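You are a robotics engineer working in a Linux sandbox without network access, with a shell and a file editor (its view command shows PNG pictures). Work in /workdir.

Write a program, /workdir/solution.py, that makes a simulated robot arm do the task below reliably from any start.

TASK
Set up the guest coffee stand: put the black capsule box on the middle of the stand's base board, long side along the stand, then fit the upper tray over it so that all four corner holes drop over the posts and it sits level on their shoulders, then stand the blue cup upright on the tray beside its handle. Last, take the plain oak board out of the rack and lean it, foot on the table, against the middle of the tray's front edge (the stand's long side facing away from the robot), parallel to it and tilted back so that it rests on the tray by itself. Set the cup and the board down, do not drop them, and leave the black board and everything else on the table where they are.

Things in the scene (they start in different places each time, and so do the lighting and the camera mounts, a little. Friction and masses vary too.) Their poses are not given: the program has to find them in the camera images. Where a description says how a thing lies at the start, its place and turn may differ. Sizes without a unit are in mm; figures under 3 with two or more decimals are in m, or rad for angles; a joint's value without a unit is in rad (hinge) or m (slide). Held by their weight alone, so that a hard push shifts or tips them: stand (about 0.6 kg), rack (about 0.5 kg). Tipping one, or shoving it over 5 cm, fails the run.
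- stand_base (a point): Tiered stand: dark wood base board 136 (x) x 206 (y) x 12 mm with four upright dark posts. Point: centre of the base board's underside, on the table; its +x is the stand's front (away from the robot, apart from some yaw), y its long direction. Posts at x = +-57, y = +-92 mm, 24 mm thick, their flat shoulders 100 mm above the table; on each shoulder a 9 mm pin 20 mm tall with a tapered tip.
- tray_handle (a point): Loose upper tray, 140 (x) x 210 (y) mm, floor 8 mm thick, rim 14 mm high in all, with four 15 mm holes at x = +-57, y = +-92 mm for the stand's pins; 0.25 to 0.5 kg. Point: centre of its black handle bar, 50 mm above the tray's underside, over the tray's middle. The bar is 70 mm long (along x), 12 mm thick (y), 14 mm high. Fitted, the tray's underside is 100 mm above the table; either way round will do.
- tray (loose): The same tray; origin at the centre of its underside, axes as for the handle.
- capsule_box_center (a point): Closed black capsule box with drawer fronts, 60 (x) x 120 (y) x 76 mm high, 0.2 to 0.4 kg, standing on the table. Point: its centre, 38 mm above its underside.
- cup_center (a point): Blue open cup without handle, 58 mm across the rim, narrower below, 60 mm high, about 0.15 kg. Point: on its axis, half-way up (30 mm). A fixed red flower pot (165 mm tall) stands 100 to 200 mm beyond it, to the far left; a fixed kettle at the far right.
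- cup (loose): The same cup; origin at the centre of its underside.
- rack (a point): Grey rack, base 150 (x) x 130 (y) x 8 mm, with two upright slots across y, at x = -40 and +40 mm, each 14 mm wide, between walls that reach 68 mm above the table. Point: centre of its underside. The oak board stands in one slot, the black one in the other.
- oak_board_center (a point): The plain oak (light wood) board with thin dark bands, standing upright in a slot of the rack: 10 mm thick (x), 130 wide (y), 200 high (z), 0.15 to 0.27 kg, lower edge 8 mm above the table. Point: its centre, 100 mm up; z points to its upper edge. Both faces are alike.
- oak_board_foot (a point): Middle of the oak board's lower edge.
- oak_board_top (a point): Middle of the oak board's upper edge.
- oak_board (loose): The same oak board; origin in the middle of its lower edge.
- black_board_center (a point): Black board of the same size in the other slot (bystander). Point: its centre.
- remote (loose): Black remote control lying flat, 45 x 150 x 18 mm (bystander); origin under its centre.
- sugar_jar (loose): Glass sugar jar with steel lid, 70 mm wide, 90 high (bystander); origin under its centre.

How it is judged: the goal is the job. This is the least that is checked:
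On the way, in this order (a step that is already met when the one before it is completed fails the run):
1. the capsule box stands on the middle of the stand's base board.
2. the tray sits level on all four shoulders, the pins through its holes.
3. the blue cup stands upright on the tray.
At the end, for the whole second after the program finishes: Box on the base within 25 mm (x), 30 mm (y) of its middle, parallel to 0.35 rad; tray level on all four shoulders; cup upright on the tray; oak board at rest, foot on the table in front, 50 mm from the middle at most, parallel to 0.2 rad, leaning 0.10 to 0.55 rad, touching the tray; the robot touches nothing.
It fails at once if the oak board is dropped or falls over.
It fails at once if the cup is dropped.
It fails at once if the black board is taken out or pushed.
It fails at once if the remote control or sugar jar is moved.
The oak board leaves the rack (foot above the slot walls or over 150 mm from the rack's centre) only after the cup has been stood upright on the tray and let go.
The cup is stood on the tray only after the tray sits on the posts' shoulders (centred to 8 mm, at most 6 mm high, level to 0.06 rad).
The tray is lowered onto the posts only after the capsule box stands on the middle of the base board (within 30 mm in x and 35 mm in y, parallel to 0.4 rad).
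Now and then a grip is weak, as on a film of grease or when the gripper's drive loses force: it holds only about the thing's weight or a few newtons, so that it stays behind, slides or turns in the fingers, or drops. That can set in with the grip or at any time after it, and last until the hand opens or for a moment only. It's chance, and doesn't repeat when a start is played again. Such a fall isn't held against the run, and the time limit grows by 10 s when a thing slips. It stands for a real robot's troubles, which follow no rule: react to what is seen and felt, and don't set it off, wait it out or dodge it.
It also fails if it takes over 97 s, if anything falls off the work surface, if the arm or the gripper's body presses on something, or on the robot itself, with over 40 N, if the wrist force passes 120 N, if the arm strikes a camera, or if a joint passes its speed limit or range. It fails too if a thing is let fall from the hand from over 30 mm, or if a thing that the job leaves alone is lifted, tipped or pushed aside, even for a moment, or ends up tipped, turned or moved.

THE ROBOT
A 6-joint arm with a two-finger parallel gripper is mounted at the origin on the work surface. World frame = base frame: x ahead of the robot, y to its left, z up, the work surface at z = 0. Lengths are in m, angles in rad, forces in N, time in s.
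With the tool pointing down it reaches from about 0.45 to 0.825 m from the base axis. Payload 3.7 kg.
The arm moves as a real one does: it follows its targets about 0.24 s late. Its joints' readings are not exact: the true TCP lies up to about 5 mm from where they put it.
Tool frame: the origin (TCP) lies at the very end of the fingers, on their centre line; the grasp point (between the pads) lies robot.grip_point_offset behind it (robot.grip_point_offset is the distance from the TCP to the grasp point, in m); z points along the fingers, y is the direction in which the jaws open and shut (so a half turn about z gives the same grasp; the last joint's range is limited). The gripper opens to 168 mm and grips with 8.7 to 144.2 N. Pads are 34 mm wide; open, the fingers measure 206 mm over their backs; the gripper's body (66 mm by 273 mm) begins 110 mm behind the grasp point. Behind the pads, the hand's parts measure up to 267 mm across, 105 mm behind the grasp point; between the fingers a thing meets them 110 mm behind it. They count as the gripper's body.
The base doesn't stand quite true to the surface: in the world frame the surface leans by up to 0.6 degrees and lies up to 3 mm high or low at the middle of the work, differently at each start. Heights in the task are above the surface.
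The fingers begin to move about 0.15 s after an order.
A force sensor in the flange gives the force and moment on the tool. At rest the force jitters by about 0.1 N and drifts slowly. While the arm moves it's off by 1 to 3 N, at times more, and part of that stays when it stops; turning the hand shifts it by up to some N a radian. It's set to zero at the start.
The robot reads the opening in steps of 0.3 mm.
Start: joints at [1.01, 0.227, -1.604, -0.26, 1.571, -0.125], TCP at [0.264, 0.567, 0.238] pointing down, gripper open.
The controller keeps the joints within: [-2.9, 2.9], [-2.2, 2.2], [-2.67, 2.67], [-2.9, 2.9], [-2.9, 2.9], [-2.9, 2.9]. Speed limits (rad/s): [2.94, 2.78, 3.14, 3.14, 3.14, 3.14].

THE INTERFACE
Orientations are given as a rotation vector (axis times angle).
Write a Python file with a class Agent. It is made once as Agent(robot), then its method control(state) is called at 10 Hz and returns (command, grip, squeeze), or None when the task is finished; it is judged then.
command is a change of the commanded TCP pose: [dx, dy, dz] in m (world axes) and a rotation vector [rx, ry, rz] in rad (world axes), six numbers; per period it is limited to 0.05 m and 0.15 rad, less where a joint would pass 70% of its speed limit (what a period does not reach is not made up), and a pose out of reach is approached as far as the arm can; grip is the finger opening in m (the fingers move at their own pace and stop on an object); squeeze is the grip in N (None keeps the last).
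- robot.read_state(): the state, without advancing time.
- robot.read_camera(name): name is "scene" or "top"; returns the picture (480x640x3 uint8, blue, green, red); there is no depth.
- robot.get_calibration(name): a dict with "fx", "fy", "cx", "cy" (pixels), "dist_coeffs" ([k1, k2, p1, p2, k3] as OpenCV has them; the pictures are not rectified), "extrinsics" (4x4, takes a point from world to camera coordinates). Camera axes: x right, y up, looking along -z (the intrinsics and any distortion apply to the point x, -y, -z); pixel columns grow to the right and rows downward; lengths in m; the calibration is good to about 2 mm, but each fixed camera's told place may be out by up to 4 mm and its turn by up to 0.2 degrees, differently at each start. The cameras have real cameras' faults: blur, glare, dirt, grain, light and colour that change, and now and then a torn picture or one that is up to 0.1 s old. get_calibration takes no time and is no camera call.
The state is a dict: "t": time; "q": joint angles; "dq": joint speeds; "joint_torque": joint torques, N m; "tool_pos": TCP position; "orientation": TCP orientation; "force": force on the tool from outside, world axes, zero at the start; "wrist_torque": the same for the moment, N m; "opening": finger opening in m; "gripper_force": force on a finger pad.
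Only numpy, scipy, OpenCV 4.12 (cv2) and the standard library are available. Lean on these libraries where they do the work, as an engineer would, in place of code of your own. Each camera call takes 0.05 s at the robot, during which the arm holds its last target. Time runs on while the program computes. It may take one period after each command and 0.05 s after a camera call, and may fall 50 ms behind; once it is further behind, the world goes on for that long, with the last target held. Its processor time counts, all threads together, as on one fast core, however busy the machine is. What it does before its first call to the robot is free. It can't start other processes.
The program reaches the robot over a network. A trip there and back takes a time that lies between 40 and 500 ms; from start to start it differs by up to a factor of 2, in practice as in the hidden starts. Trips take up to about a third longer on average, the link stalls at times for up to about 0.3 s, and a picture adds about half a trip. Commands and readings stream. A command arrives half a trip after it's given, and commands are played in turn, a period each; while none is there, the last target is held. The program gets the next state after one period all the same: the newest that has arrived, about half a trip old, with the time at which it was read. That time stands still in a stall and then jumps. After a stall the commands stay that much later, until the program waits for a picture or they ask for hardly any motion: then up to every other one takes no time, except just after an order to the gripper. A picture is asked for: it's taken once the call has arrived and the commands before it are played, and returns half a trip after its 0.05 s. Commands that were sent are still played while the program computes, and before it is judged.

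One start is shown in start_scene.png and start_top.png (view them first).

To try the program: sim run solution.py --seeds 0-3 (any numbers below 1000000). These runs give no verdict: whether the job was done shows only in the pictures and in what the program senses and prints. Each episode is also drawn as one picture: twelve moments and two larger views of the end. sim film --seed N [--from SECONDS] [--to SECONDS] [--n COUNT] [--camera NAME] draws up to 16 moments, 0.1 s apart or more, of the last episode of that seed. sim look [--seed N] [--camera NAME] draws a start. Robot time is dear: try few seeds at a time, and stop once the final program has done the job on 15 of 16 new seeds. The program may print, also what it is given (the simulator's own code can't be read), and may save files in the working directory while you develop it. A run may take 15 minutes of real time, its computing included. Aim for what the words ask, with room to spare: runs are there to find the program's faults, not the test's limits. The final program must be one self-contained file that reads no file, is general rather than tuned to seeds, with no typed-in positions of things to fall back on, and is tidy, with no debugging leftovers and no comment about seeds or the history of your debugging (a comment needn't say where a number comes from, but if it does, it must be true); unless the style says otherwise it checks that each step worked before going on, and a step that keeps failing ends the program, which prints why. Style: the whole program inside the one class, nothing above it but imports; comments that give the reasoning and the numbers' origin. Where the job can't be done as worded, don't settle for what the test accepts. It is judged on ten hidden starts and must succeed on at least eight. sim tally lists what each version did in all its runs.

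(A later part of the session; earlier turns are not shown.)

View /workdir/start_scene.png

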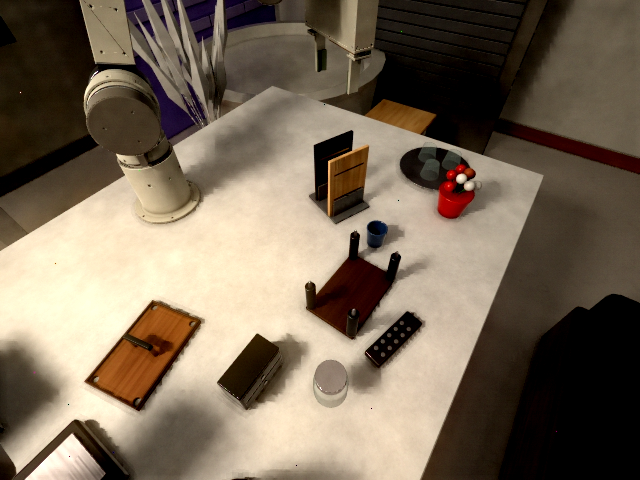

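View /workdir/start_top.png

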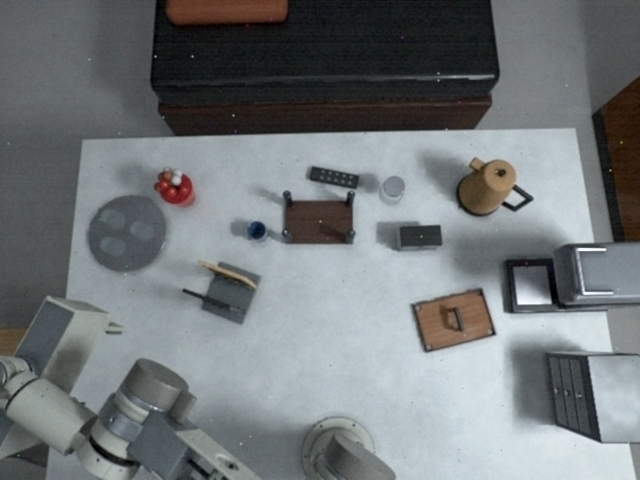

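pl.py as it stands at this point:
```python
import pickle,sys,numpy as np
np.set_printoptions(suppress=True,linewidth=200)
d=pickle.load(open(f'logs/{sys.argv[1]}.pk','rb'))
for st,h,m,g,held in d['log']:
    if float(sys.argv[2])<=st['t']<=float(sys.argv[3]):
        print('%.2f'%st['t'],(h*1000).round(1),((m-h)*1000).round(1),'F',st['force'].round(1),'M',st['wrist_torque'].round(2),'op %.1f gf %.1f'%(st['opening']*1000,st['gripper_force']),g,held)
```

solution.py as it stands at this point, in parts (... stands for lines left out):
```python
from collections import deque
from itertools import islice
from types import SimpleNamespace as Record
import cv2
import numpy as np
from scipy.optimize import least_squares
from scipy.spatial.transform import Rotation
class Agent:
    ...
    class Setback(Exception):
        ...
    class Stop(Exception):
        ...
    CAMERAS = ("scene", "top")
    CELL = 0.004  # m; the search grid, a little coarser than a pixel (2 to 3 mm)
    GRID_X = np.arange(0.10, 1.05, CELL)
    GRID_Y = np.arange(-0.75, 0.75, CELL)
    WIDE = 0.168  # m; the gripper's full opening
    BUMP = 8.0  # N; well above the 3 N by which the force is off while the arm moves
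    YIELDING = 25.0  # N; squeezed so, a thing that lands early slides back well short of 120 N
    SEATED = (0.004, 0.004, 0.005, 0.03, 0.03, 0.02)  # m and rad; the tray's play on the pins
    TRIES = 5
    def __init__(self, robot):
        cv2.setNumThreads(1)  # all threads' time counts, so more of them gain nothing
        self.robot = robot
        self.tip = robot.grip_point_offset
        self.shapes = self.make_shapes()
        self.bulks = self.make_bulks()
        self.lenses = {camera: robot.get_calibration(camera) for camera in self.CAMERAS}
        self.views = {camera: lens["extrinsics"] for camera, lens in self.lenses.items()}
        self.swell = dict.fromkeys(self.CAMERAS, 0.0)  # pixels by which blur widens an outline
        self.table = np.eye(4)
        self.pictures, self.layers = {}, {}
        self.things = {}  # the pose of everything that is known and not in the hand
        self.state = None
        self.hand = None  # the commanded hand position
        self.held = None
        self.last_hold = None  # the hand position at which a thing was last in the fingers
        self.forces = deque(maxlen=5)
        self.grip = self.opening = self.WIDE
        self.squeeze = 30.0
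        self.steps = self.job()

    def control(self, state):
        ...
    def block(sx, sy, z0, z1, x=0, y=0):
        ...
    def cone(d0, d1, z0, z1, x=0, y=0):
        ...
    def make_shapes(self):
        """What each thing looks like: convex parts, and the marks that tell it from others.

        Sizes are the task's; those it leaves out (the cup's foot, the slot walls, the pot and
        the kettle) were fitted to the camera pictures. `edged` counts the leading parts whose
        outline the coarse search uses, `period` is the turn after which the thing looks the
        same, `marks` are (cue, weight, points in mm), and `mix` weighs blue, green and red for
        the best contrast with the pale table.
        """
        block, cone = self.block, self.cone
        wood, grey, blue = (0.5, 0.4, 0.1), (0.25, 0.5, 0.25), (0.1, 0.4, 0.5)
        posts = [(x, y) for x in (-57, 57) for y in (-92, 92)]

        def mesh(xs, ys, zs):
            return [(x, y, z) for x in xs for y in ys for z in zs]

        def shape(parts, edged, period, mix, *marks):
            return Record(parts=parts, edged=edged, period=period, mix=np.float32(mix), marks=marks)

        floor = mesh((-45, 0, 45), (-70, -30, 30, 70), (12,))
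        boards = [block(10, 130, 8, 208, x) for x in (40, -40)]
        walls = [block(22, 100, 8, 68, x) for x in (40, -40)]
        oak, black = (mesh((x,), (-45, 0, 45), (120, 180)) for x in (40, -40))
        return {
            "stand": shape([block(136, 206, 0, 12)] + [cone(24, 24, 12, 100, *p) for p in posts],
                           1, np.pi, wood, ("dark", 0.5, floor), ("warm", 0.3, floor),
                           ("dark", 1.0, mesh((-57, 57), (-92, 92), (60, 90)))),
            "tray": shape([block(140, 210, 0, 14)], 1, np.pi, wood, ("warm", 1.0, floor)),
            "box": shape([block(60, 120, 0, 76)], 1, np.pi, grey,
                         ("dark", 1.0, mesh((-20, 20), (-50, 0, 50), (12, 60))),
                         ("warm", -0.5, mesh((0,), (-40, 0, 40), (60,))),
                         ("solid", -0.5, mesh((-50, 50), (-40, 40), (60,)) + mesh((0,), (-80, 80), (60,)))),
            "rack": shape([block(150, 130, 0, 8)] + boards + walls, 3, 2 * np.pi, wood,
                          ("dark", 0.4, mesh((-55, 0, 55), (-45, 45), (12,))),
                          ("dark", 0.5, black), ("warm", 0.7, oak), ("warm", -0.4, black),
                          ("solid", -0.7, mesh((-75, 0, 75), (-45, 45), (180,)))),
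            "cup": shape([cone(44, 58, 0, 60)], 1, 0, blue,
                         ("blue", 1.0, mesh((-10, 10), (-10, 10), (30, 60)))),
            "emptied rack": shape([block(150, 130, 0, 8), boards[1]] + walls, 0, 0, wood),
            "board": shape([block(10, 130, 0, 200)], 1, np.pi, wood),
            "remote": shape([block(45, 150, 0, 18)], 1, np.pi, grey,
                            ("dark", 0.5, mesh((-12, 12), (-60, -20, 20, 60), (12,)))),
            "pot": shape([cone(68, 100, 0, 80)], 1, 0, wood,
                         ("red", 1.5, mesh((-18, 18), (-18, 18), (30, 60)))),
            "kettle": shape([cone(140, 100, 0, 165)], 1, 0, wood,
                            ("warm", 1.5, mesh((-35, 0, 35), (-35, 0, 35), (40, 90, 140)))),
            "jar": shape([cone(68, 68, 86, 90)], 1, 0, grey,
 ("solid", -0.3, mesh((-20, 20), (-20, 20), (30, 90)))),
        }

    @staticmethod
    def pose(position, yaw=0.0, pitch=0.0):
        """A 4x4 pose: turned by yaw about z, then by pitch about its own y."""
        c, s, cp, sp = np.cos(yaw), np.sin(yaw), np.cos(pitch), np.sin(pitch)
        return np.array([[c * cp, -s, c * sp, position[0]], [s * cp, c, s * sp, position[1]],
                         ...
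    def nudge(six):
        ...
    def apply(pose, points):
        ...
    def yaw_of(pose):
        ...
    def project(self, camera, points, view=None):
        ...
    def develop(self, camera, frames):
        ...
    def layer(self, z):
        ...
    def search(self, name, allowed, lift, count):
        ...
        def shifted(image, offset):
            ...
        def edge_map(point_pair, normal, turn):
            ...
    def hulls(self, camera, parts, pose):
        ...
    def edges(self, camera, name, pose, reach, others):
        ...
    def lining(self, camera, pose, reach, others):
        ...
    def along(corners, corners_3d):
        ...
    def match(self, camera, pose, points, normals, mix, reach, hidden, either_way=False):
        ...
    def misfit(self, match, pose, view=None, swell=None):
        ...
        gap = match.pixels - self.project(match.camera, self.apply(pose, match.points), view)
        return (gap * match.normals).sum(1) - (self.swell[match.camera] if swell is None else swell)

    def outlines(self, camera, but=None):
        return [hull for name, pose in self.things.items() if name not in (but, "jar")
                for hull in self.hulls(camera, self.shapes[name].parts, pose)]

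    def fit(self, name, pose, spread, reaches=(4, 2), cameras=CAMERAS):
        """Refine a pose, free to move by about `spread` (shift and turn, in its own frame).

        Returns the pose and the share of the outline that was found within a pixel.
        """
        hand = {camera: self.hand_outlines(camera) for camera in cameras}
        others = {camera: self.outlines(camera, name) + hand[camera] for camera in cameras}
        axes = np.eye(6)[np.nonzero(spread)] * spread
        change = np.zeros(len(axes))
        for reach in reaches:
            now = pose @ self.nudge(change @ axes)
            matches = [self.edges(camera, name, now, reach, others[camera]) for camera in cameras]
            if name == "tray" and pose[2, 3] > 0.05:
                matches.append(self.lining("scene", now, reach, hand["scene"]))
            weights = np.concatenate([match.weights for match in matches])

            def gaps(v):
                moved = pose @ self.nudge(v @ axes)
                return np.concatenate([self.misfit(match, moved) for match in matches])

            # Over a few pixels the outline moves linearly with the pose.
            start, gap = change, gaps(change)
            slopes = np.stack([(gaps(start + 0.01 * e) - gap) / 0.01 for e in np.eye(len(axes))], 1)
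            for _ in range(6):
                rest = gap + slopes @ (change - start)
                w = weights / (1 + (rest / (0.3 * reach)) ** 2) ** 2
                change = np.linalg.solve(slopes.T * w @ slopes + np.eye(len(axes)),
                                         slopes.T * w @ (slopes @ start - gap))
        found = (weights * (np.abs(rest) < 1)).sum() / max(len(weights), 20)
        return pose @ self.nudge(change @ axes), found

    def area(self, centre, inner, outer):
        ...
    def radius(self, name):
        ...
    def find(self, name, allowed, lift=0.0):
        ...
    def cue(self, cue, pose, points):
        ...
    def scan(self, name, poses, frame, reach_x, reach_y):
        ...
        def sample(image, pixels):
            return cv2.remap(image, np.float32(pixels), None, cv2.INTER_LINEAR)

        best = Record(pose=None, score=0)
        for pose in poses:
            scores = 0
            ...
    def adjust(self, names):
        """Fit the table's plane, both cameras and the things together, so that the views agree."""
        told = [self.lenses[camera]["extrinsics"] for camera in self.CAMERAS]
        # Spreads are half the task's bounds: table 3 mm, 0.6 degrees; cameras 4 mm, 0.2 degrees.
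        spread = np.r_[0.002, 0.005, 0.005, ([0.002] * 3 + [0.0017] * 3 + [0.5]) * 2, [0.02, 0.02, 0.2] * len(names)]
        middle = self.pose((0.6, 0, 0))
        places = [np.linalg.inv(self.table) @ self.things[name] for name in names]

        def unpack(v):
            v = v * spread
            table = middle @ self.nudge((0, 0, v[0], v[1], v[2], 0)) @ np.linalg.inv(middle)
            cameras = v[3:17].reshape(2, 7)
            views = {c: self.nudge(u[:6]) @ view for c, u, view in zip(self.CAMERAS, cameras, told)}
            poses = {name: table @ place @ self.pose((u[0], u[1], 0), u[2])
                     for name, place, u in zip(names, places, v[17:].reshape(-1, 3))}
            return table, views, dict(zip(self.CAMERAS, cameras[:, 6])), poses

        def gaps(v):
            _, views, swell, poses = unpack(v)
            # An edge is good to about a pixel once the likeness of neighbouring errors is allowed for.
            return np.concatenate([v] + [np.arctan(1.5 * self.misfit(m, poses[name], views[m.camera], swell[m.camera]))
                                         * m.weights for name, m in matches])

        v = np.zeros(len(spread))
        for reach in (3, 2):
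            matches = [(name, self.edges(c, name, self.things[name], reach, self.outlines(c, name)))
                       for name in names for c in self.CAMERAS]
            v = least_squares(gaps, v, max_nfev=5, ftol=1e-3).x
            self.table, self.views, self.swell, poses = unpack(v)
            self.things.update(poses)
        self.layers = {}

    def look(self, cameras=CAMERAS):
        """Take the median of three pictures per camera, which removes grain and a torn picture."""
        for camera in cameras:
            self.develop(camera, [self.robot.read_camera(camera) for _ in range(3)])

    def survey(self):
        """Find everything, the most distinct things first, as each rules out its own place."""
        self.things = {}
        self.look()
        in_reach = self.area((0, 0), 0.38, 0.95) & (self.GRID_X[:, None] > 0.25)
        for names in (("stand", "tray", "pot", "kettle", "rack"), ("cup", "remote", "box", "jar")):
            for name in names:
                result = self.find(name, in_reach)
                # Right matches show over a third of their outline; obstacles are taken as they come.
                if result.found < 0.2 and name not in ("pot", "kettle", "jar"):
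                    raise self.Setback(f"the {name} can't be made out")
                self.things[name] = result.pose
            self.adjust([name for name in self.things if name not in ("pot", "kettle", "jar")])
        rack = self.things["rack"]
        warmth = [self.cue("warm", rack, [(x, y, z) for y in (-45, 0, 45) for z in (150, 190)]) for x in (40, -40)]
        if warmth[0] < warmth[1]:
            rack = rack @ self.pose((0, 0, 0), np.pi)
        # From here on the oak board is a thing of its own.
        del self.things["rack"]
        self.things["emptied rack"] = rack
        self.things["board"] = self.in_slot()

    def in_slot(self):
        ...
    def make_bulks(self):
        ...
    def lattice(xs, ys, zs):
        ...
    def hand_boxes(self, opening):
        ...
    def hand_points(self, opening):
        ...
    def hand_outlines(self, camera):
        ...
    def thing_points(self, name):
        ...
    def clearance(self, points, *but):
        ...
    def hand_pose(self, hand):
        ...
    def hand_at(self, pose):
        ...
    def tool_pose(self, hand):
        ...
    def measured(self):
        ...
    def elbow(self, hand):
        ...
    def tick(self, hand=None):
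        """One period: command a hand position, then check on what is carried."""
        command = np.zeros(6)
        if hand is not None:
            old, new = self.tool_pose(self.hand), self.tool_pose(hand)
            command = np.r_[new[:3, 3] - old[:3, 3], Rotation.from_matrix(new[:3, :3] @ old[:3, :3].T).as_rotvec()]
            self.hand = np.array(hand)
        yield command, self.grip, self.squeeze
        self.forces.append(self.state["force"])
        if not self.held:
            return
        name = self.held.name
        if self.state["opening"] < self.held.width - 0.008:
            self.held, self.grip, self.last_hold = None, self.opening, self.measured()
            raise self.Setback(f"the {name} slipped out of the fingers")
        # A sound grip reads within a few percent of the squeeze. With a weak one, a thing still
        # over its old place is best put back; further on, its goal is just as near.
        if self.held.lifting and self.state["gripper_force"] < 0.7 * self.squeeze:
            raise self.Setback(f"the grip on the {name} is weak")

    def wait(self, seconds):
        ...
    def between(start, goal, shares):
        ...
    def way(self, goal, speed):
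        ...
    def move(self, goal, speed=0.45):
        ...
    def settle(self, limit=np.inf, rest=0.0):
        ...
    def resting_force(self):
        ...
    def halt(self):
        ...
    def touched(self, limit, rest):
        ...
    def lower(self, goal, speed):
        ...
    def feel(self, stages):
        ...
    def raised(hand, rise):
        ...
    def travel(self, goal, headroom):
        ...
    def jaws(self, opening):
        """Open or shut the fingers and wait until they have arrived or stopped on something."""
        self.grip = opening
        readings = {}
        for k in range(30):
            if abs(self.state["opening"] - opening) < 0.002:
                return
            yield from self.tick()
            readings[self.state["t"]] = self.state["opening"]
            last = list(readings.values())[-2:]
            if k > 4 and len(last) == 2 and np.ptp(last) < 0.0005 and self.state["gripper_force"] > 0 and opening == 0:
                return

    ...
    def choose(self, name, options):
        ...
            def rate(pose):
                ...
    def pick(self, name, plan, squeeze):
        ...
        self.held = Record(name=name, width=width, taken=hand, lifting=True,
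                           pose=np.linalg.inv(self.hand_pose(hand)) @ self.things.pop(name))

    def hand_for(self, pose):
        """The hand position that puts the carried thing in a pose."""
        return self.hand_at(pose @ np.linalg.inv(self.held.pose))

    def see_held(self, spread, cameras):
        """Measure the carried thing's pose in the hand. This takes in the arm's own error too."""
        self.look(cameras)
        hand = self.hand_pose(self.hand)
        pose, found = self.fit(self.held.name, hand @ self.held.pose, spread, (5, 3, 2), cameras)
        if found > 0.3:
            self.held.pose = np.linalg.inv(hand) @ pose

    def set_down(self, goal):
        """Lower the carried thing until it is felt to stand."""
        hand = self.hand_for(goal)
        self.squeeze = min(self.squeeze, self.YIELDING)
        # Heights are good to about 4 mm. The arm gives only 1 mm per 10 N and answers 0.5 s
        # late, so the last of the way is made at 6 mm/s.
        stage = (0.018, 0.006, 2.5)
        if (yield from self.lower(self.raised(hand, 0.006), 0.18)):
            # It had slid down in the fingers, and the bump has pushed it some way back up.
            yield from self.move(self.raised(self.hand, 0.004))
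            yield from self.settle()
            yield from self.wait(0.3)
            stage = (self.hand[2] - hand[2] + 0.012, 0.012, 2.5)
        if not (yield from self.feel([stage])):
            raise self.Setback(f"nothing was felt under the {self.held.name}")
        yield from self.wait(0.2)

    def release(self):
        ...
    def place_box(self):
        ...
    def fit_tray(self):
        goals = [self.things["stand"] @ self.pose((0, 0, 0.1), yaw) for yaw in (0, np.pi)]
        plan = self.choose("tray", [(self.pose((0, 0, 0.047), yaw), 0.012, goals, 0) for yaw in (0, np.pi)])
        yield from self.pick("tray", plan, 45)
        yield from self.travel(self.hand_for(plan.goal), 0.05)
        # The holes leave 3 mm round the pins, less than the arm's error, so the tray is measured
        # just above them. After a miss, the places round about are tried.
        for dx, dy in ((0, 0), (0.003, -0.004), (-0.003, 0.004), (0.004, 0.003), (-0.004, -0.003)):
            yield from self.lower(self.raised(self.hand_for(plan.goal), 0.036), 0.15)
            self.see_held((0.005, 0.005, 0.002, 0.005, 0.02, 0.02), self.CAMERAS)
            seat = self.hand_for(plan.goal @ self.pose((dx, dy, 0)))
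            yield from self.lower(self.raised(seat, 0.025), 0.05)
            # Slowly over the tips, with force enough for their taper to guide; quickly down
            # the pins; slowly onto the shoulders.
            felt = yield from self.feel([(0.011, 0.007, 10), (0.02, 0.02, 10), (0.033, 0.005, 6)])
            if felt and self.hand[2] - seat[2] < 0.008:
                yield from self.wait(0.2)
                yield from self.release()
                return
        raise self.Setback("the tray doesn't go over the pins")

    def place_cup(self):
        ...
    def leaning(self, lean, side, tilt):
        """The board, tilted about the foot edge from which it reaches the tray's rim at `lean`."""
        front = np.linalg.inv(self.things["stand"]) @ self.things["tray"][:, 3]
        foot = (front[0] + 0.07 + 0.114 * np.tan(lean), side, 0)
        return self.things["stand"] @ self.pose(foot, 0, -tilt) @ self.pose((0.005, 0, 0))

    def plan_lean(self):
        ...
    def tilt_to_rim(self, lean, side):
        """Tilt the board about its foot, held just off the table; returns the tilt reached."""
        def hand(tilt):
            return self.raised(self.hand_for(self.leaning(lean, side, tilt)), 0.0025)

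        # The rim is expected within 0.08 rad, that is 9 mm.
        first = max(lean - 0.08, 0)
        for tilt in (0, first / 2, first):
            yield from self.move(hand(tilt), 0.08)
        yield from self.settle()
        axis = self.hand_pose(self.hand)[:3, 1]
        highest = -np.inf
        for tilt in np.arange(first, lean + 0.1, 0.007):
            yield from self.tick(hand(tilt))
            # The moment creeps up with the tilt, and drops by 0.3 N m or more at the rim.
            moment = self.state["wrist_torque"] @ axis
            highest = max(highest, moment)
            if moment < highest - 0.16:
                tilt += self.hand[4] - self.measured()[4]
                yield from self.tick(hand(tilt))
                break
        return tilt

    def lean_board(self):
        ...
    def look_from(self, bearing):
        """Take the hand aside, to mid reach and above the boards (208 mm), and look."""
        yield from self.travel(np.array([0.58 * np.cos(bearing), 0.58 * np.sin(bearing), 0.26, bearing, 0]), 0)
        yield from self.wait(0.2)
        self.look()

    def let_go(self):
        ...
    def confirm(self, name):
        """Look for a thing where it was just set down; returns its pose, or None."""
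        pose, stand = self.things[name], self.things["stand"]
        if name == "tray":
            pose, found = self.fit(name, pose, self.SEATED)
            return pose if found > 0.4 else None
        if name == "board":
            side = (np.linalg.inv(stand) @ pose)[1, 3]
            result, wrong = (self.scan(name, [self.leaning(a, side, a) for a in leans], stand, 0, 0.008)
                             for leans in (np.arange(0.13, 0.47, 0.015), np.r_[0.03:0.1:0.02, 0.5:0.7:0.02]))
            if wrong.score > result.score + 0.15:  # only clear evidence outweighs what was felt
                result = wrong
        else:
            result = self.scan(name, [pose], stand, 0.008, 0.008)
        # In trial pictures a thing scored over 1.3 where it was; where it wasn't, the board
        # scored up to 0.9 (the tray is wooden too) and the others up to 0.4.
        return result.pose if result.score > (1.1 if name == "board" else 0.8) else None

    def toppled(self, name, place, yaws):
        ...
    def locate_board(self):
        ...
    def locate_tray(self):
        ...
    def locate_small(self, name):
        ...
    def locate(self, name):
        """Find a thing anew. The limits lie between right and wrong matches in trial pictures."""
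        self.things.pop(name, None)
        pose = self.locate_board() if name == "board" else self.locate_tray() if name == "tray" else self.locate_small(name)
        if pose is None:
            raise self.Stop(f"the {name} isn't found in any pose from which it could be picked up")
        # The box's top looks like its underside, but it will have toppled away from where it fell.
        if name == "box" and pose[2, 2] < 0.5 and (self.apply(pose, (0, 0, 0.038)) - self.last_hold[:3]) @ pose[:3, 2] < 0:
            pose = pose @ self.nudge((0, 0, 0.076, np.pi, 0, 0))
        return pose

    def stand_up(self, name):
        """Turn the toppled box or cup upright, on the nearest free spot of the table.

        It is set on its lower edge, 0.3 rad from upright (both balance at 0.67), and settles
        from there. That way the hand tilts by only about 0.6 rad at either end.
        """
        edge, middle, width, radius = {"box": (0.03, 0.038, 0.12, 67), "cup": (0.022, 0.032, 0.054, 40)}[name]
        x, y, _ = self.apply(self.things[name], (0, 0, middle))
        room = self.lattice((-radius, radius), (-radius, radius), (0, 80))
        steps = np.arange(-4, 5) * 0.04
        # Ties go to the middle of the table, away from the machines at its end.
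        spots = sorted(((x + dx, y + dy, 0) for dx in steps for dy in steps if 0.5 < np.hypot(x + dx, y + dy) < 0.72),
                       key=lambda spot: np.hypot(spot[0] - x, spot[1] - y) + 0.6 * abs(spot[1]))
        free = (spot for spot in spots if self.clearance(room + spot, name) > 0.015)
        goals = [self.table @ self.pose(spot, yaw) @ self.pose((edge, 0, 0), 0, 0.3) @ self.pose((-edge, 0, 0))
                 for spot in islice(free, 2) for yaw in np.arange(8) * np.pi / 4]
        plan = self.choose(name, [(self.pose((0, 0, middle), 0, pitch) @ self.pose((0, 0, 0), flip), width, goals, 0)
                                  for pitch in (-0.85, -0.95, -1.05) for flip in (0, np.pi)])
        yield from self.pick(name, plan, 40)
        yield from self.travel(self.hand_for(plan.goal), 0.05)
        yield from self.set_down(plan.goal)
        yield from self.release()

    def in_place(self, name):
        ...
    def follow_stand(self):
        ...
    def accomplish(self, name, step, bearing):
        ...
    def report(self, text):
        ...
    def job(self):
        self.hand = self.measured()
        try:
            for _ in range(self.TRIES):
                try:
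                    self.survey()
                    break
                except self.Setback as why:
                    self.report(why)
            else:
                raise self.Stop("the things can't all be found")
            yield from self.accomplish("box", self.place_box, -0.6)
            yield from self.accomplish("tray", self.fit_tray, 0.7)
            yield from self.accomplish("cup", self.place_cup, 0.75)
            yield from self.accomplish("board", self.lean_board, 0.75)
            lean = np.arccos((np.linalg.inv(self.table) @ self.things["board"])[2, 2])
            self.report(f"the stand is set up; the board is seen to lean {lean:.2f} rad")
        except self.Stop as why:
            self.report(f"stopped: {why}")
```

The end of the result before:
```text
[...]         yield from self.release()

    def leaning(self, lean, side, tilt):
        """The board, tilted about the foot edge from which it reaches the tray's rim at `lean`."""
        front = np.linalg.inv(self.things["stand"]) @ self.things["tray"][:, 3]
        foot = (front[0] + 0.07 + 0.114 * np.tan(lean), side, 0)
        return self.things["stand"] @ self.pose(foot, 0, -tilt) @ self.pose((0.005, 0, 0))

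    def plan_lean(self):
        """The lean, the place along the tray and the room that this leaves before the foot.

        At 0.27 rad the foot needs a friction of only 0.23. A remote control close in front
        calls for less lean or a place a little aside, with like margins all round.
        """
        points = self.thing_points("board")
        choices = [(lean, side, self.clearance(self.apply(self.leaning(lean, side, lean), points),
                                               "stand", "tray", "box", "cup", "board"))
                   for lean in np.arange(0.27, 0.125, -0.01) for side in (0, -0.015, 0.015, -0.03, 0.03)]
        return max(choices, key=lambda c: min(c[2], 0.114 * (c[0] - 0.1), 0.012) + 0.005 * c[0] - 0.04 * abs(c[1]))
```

```bash
cd /workdir; python3 pl.py 60449 48 50.8 | cut -c1-8,95-175; python3 - <<'E'
import pickle,glob,numpy as np
for f in glob.glob('/workdir/logs/*.pk'):
    L=pickle.load(open(f,'rb'))['log']; out=[]
    for i in range(1,len(L)-16):
        if L[i][4] and not L[i-1][4]:
            g=np.array([l[0]['gripper_force'] for l in L[i:i+12]]); out.append('%s %.2f'%(L[i][4],g.min()/g[0]))
    print(f[14:],out)
E
```

```text
48.04 [60.05 -0.01] op 83.9 gf 0.0 0.084 None
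48.15 [60.01 -0.  ] op 83.9 gf 0.0 0.084 None
48.24 [60.02 -0.01] op 83.9 gf 0.0 0.084 None
48.34 [60.02 -0.01] op 83.9 gf 0.0 0.084 None
48.44 [60.01 -0.01] op 83.9 gf 0.0 0.084 None
48.54 [60.01 -0.01] op 83.9 gf 0.0 0.084 None
48.63 [60.02 -0.01] op 83.9 gf 0.0 0.084 None
48.74 [60.   -0.  ] op 83.9 gf 0.0 0.084 None
48.84 [60.01  0.  ] op 83.9 gf 0.0 0.084 None
48.95 [60.02 -0.01] op 83.9 gf 0.0 0.084 None
49.04 [60.02 -0.01] op 83.9 gf 0.0 0.084 None
49.14 [60.01 -0.  ] op 83.9 gf 0.0 0.0 None
49.24 [60.02 -0.01] op 83.9 gf 0.0 0.0 None
49.34 [60.   -0.01] op 83.9 gf 0.0 0.0 None
49.44 [60.02 -0.01] op 83.9 gf 0.0 0.0 None
49.54 [60.03 -0.01] op 73.3 gf 0.0 0.0 None
49.64 [60.23 -0.  ] op 58.1 gf 0.5 0.0 None
49.74 [60.04 -0.01] op 55.0 gf 19.9 0.0 None
49.85 [60.05 -0.02] op 55.0 gf 19.9 0.0 cup
49.94 [6.08 -0.05 -0.01] op 55.0 gf 19.9 0.0 cup
50.04 [6.08 -0.05 -0.01] op 55.0 gf 19.9 0.0 cup
50.14 [6.16 -0.23 -0.01] op 55.0 gf 19.9 0.0 cup
50.24 [6.04  0.03 -0.01] op 55.0 gf 20.0 0.0 cup
50.35 [6M [-0.01  0.04 -0.02] op 54.7 gf 13.9 0.0 cup
50.44 [6M [-0.05 -0.03 -0.01] op 54.7 gf 10.4 0.0 cup
50.54 [6M [-0.06 -0.03 -0.01] op 54.7 gf 10.3 0.0 cup
50.65 [6M [-0.05 -0.01 -0.  ] op 54.7 gf 10.3 0.0 cup
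50.74 [6.05 -0.02 -0.01] op 54.7 gf 10.3 0.0 cup
60449.pk ['box 1.00', 'tray 1.00', 'cup 0.46', 'cup 0.52', 'board 1.00']
11300.pk ['box 1.00', 'tray 1.00', 'cup 1.00', 'board 1.00']
17936.pk ['box 1.00', 'tray 1.00', 'cup 1.00', 'board 1.00']
81302.pk ['box 1.00', 'tray 1.00', 'cup 0.19', 'cup 1.00', 'board 1.00']
15241.pk ['box 1.00', 'box 1.00', 'box 1.00', 'tray 1.00', 'cup 1.00', 'board 1.00']
38672.pk ['box 1.00', 'tray 1.00', 'cup 1.00', 'board 1.00']
9879.pk ['box 1.00', 'tray 1.00', 'cup 1.00', 'board 1.00']
51503.pk ['box 0.14', 'box 1.00', 'tray 1.00', 'cup 1.00', 'board 1.00']
47285.pk ['box 1.00', 'tray 1.00', 'cup 1.00', 'board 1.00']
86792.pk ['box 1.00', 'tray 1.00', 'cup 1.00', 'board 1.00']
2472.pk ['box 1.00', 'tray 1.00', 'cup 1.00', 'board 1.00']
66144.pk ['box 1.00', 'tray 1.00', 'cup 1.00', 'board 1.00']
7602.pk ['box 1.00', 'tray 1.00', 'cup 1.00', 'board 1.00']
64327.pk ['box 1.00', 'tray 1.00', 'cup 1.00', 'board 1.00']
25952.pk ['box 1.00', 'box 1.00', 'box 1.00', 'tray 1.00', 'cup 1.00', 'board 1.00']
38207.pk ['box 1.00', 'box 1.00', 'box 1.00', 'tray 1.00', 'cup 1.00', 'board 1.00']
71961.pk ['box 1.00', 'tray 1.00', 'cup 1.00', 'board 1.00']
88176.pk ['box 1.00', 'tray 1.00', 'cup 1.00', 'board 1.00']
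```

```bash
cd /workdir; python3 - <<'E'
s=open('solution.py').read()
def rep(a,b):
    global s
    assert s.count(a)>=1,a
    s=s.replace(a,b)
rep('grey,\n ("solid", -0.3','grey,  # only its lid shows well\n                         ("solid", -0.3')
rep("were fitted to the camera pictures. `edged`","were read off the camera pictures. `edged`")
rep("Spreads are half the task's bounds","Spreads are about half the task's bounds")
rep("(both balance at 0.67), and settles\n        from there.","(both balance at about 0.67), and\n        settles from there.")
rep("The arm gives only 1 mm per 10 N and answers 0.5 s\n        # late,","The arm gives as little as 1 mm per 10 N and answers\n        # 0.5 s late,")
rep("# Ties go to the middle of the table, away from the machines at its end.","# Spots towards the table's middle count as nearer: there are machines at its end.")
rep("< 0.7 * self.squeeze","< 0.85 * self.squeeze")
rep("reaches=(4, 2), cameras=CAMERAS):","reaches=(4, 2)):")
rep("for camera in cameras","for camera in self.CAMERAS")
rep("def look(self, cameras=CAMERAS):","def look(self):")
rep("def see_held(self, spread, cameras):","def see_held(self, spread):")
rep("self.look(cameras)","self.look()")
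rep("(5, 3, 2), cameras)","(5, 3, 2))")
rep("0.02, 0.02), self.CAMERAS)","0.02, 0.02))")
rep("# Over a few pixels the outline moves linearly with the pose.","# Over a few pixels the outline moves linearly with the pose, so one set of slopes serves\n            # all the rounds that weigh down stray edges. That keeps the many trial fits quick.")
rep('''        pose = self.locate_board() if name == "board" else self.locate_tray() if name == "tray" else self.locate_small(name)
''','''        if name == "board":
            pose = self.locate_board()
        elif name == "tray":
            pose = self.locate_tray()
        else:
            pose = self.locate_small(name)
''')
rep('''        if name == "box" and pose[2, 2] < 0.5 and (self.apply(pose, (0, 0, 0.038)) - self.last_hold[:3]) @ pose[:3, 2] < 0:
            pose = pose @ self.nudge((0, 0, 0.076, np.pi, 0, 0))
''','''        if name == "box" and pose[2, 2] < 0.5:
            if (self.apply(pose, (0, 0, 0.038)) - self.last_hold[:3]) @ pose[:3, 2] < 0:
                pose = pose @ self.nudge((0, 0, 0.076, np.pi, 0, 0))
''')
rep('''            if k > 4 and len(last) == 2 and np.ptp(last) < 0.0005 and self.state["gripper_force"] > 0 and opening == 0:
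''','''            stopped = k > 4 and len(last) == 2 and np.ptp(last) < 0.0005
            if opening == 0 and stopped and self.state["gripper_force"] > 0:
''')
rep('''        """Tilt the board about its foot, held just off the table; returns the tilt reached."""''','''        """Tilt the board about its foot, held 2.5 mm off the table; returns the tilt reached."""''')
rep('''from which it reaches the tray's rim at `lean`."""''','''from which it reaches the tray's rim at `lean`.

        The rim's edge is 70 mm before the tray's middle and 114 mm above the table.
        """''')
rep('''            yield from self.accomplish("box"''','''            # The check is made from the side on which the next thing lies: the tray's is the right.
            yield from self.accomplish("box"''') if False else None
rep('''            yield from self.accomplish("box", self.place_box, -0.6)
''','''            # Each check is made with the arm turned clear of the stand, towards its next task.
            yield from self.accomplish("box", self.place_box, -0.6)
''')
open('solution.py','w').write(s)
E
awk 'length>120' solution.py; python3 -m pyflakes solution.py 2>/dev/null; grep -n -i -e print -e seed -e DBG solution.py; sim run solution.py --seeds 100-107
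```

```text
381:        """Half the narrowest width of a thing's footprint."""
1118:        print(f"{self.state['t']:.0f} s: {text}")
seed 100: ran (67.36 s, 1.57 s of it while the program computed)
  peaks (forces smoothed over 0.04 s; joint_speed as a share of its limit): {'wrist_N': 35.39, 'joint_speed': 0.46}
  printed:
    18 s: the box is in place
    33 s: the tray is in place
    46 s: the cup is in place
    65 s: the board is in place
    65 s: the stand is set up; the board is seen to lean 0.28 rad
seed 101: ran (66.23 s, 1.85 s of it while the program computed)
  peaks (forces smoothed over 0.04 s; joint_speed as a share of its limit): {'wrist_N': 35.77, 'joint_speed': 0.54}
  printed:
    17 s: the box is in place
    33 s: the tray is in place
    45 s: the cup is in place
    64 s: the board is in place
    64 s: the stand is set up; the board is seen to lean 0.26 rad
seed 102: ran (72.96 s, 1.77 s of it while the program computed)
  peaks (forces smoothed over 0.04 s; joint_speed as a share of its limit): {'wrist_N': 44.15, 'joint_speed': 0.54}
  printed:
    19 s: the box is in place
    34 s: the tray is in place
    47 s: the cup is in place
    51 s: the grip on the board is weak
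    71 s: the board is in place
    71 s: the stand is set up; the board is seen to lean 0.27 rad
seed 103: ran (70.46 s, 1.88 s of it while the program computed)
  peaks (forces smoothed over 0.04 s; joint_speed as a share of its limit): {'wrist_N': 24.13, 'joint_speed': 0.41}
  printed:
    17 s: the box is in place
    33 s: the tray is in place
    49 s: the cup is in place
    68 s: the board is in place
    68 s: the stand is set up; the board is seen to lean 0.28 rad
seed 104: ran (75.15 s, 1.67 s of it while the program computed)
  peaks (forces smoothed over 0.04 s; joint_speed as a share of its limit): {'wrist_N': 18.03, 'joint_speed': 0.56}
  printed:
    8 s: the grip on the box is weak
    27 s: the box is in place
    43 s: the tray is in place
    54 s: the cup is in place
    73 s: the board is in place
    73 s: the stand is set up; the board is seen to lean 0.27 rad
seed 105: ran (69.12 s, 1.96 s of it while the program computed)
  peaks (forces smoothed over 0.04 s; joint_speed as a share of its limit): {'wrist_N': 48.93, 'joint_speed': 0.54}
  printed:
    18 s: the box is in place
    34 s: the tray is in place
    48 s: the cup is in place
    67 s: the board is in place
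    67 s: the stand is set up; the board is seen to lean 0.26 rad
seed 106: ran (65.77 s, 1.91 s of it while the program computed)
  peaks (forces smoothed over 0.04 s; joint_speed as a share of its limit): {'wrist_N': 29.78, 'joint_speed': 0.6}
  printed:
    18 s: the box is in place
    32 s: the tray is in place
    46 s: the cup is in place
    63 s: the board is in place
    63 s: the stand is set up; the board is seen to lean 0.26 rad
seed 107: ran (68.48 s, 2.01 s of it while the program computed)
  peaks (forces smoothed over 0.04 s; joint_speed as a share of its limit): {'wrist_N': 39.46, 'joint_speed': 0.54}
  printed:
    18 s: the box is in place
    34 s: the tray is in place
    49 s: the cup is in place
    66 s: the board is in place
    66 s: the stand is set up; the board is seen to lean 0.24 rad
seed 100 drawn, picture: /workdir/pics/film_56_100.png
seed 101 drawn, picture: /workdir/pics/film_56_101.png
seed 102 drawn, picture: /workdir/pics/film_56_102.png
seed 103 drawn, picture: /workdir/pics/film_56_103.png
seed 104 drawn, picture: /workdir/pics/film_56_104.png
seed 105 drawn, picture: /workdir/pics/film_56_105.png
seed 106 drawn, picture: /workdir/pics/film_56_106.png
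seed 107 drawn, picture: /workdir/pics/film_56_107.png
8 run
```

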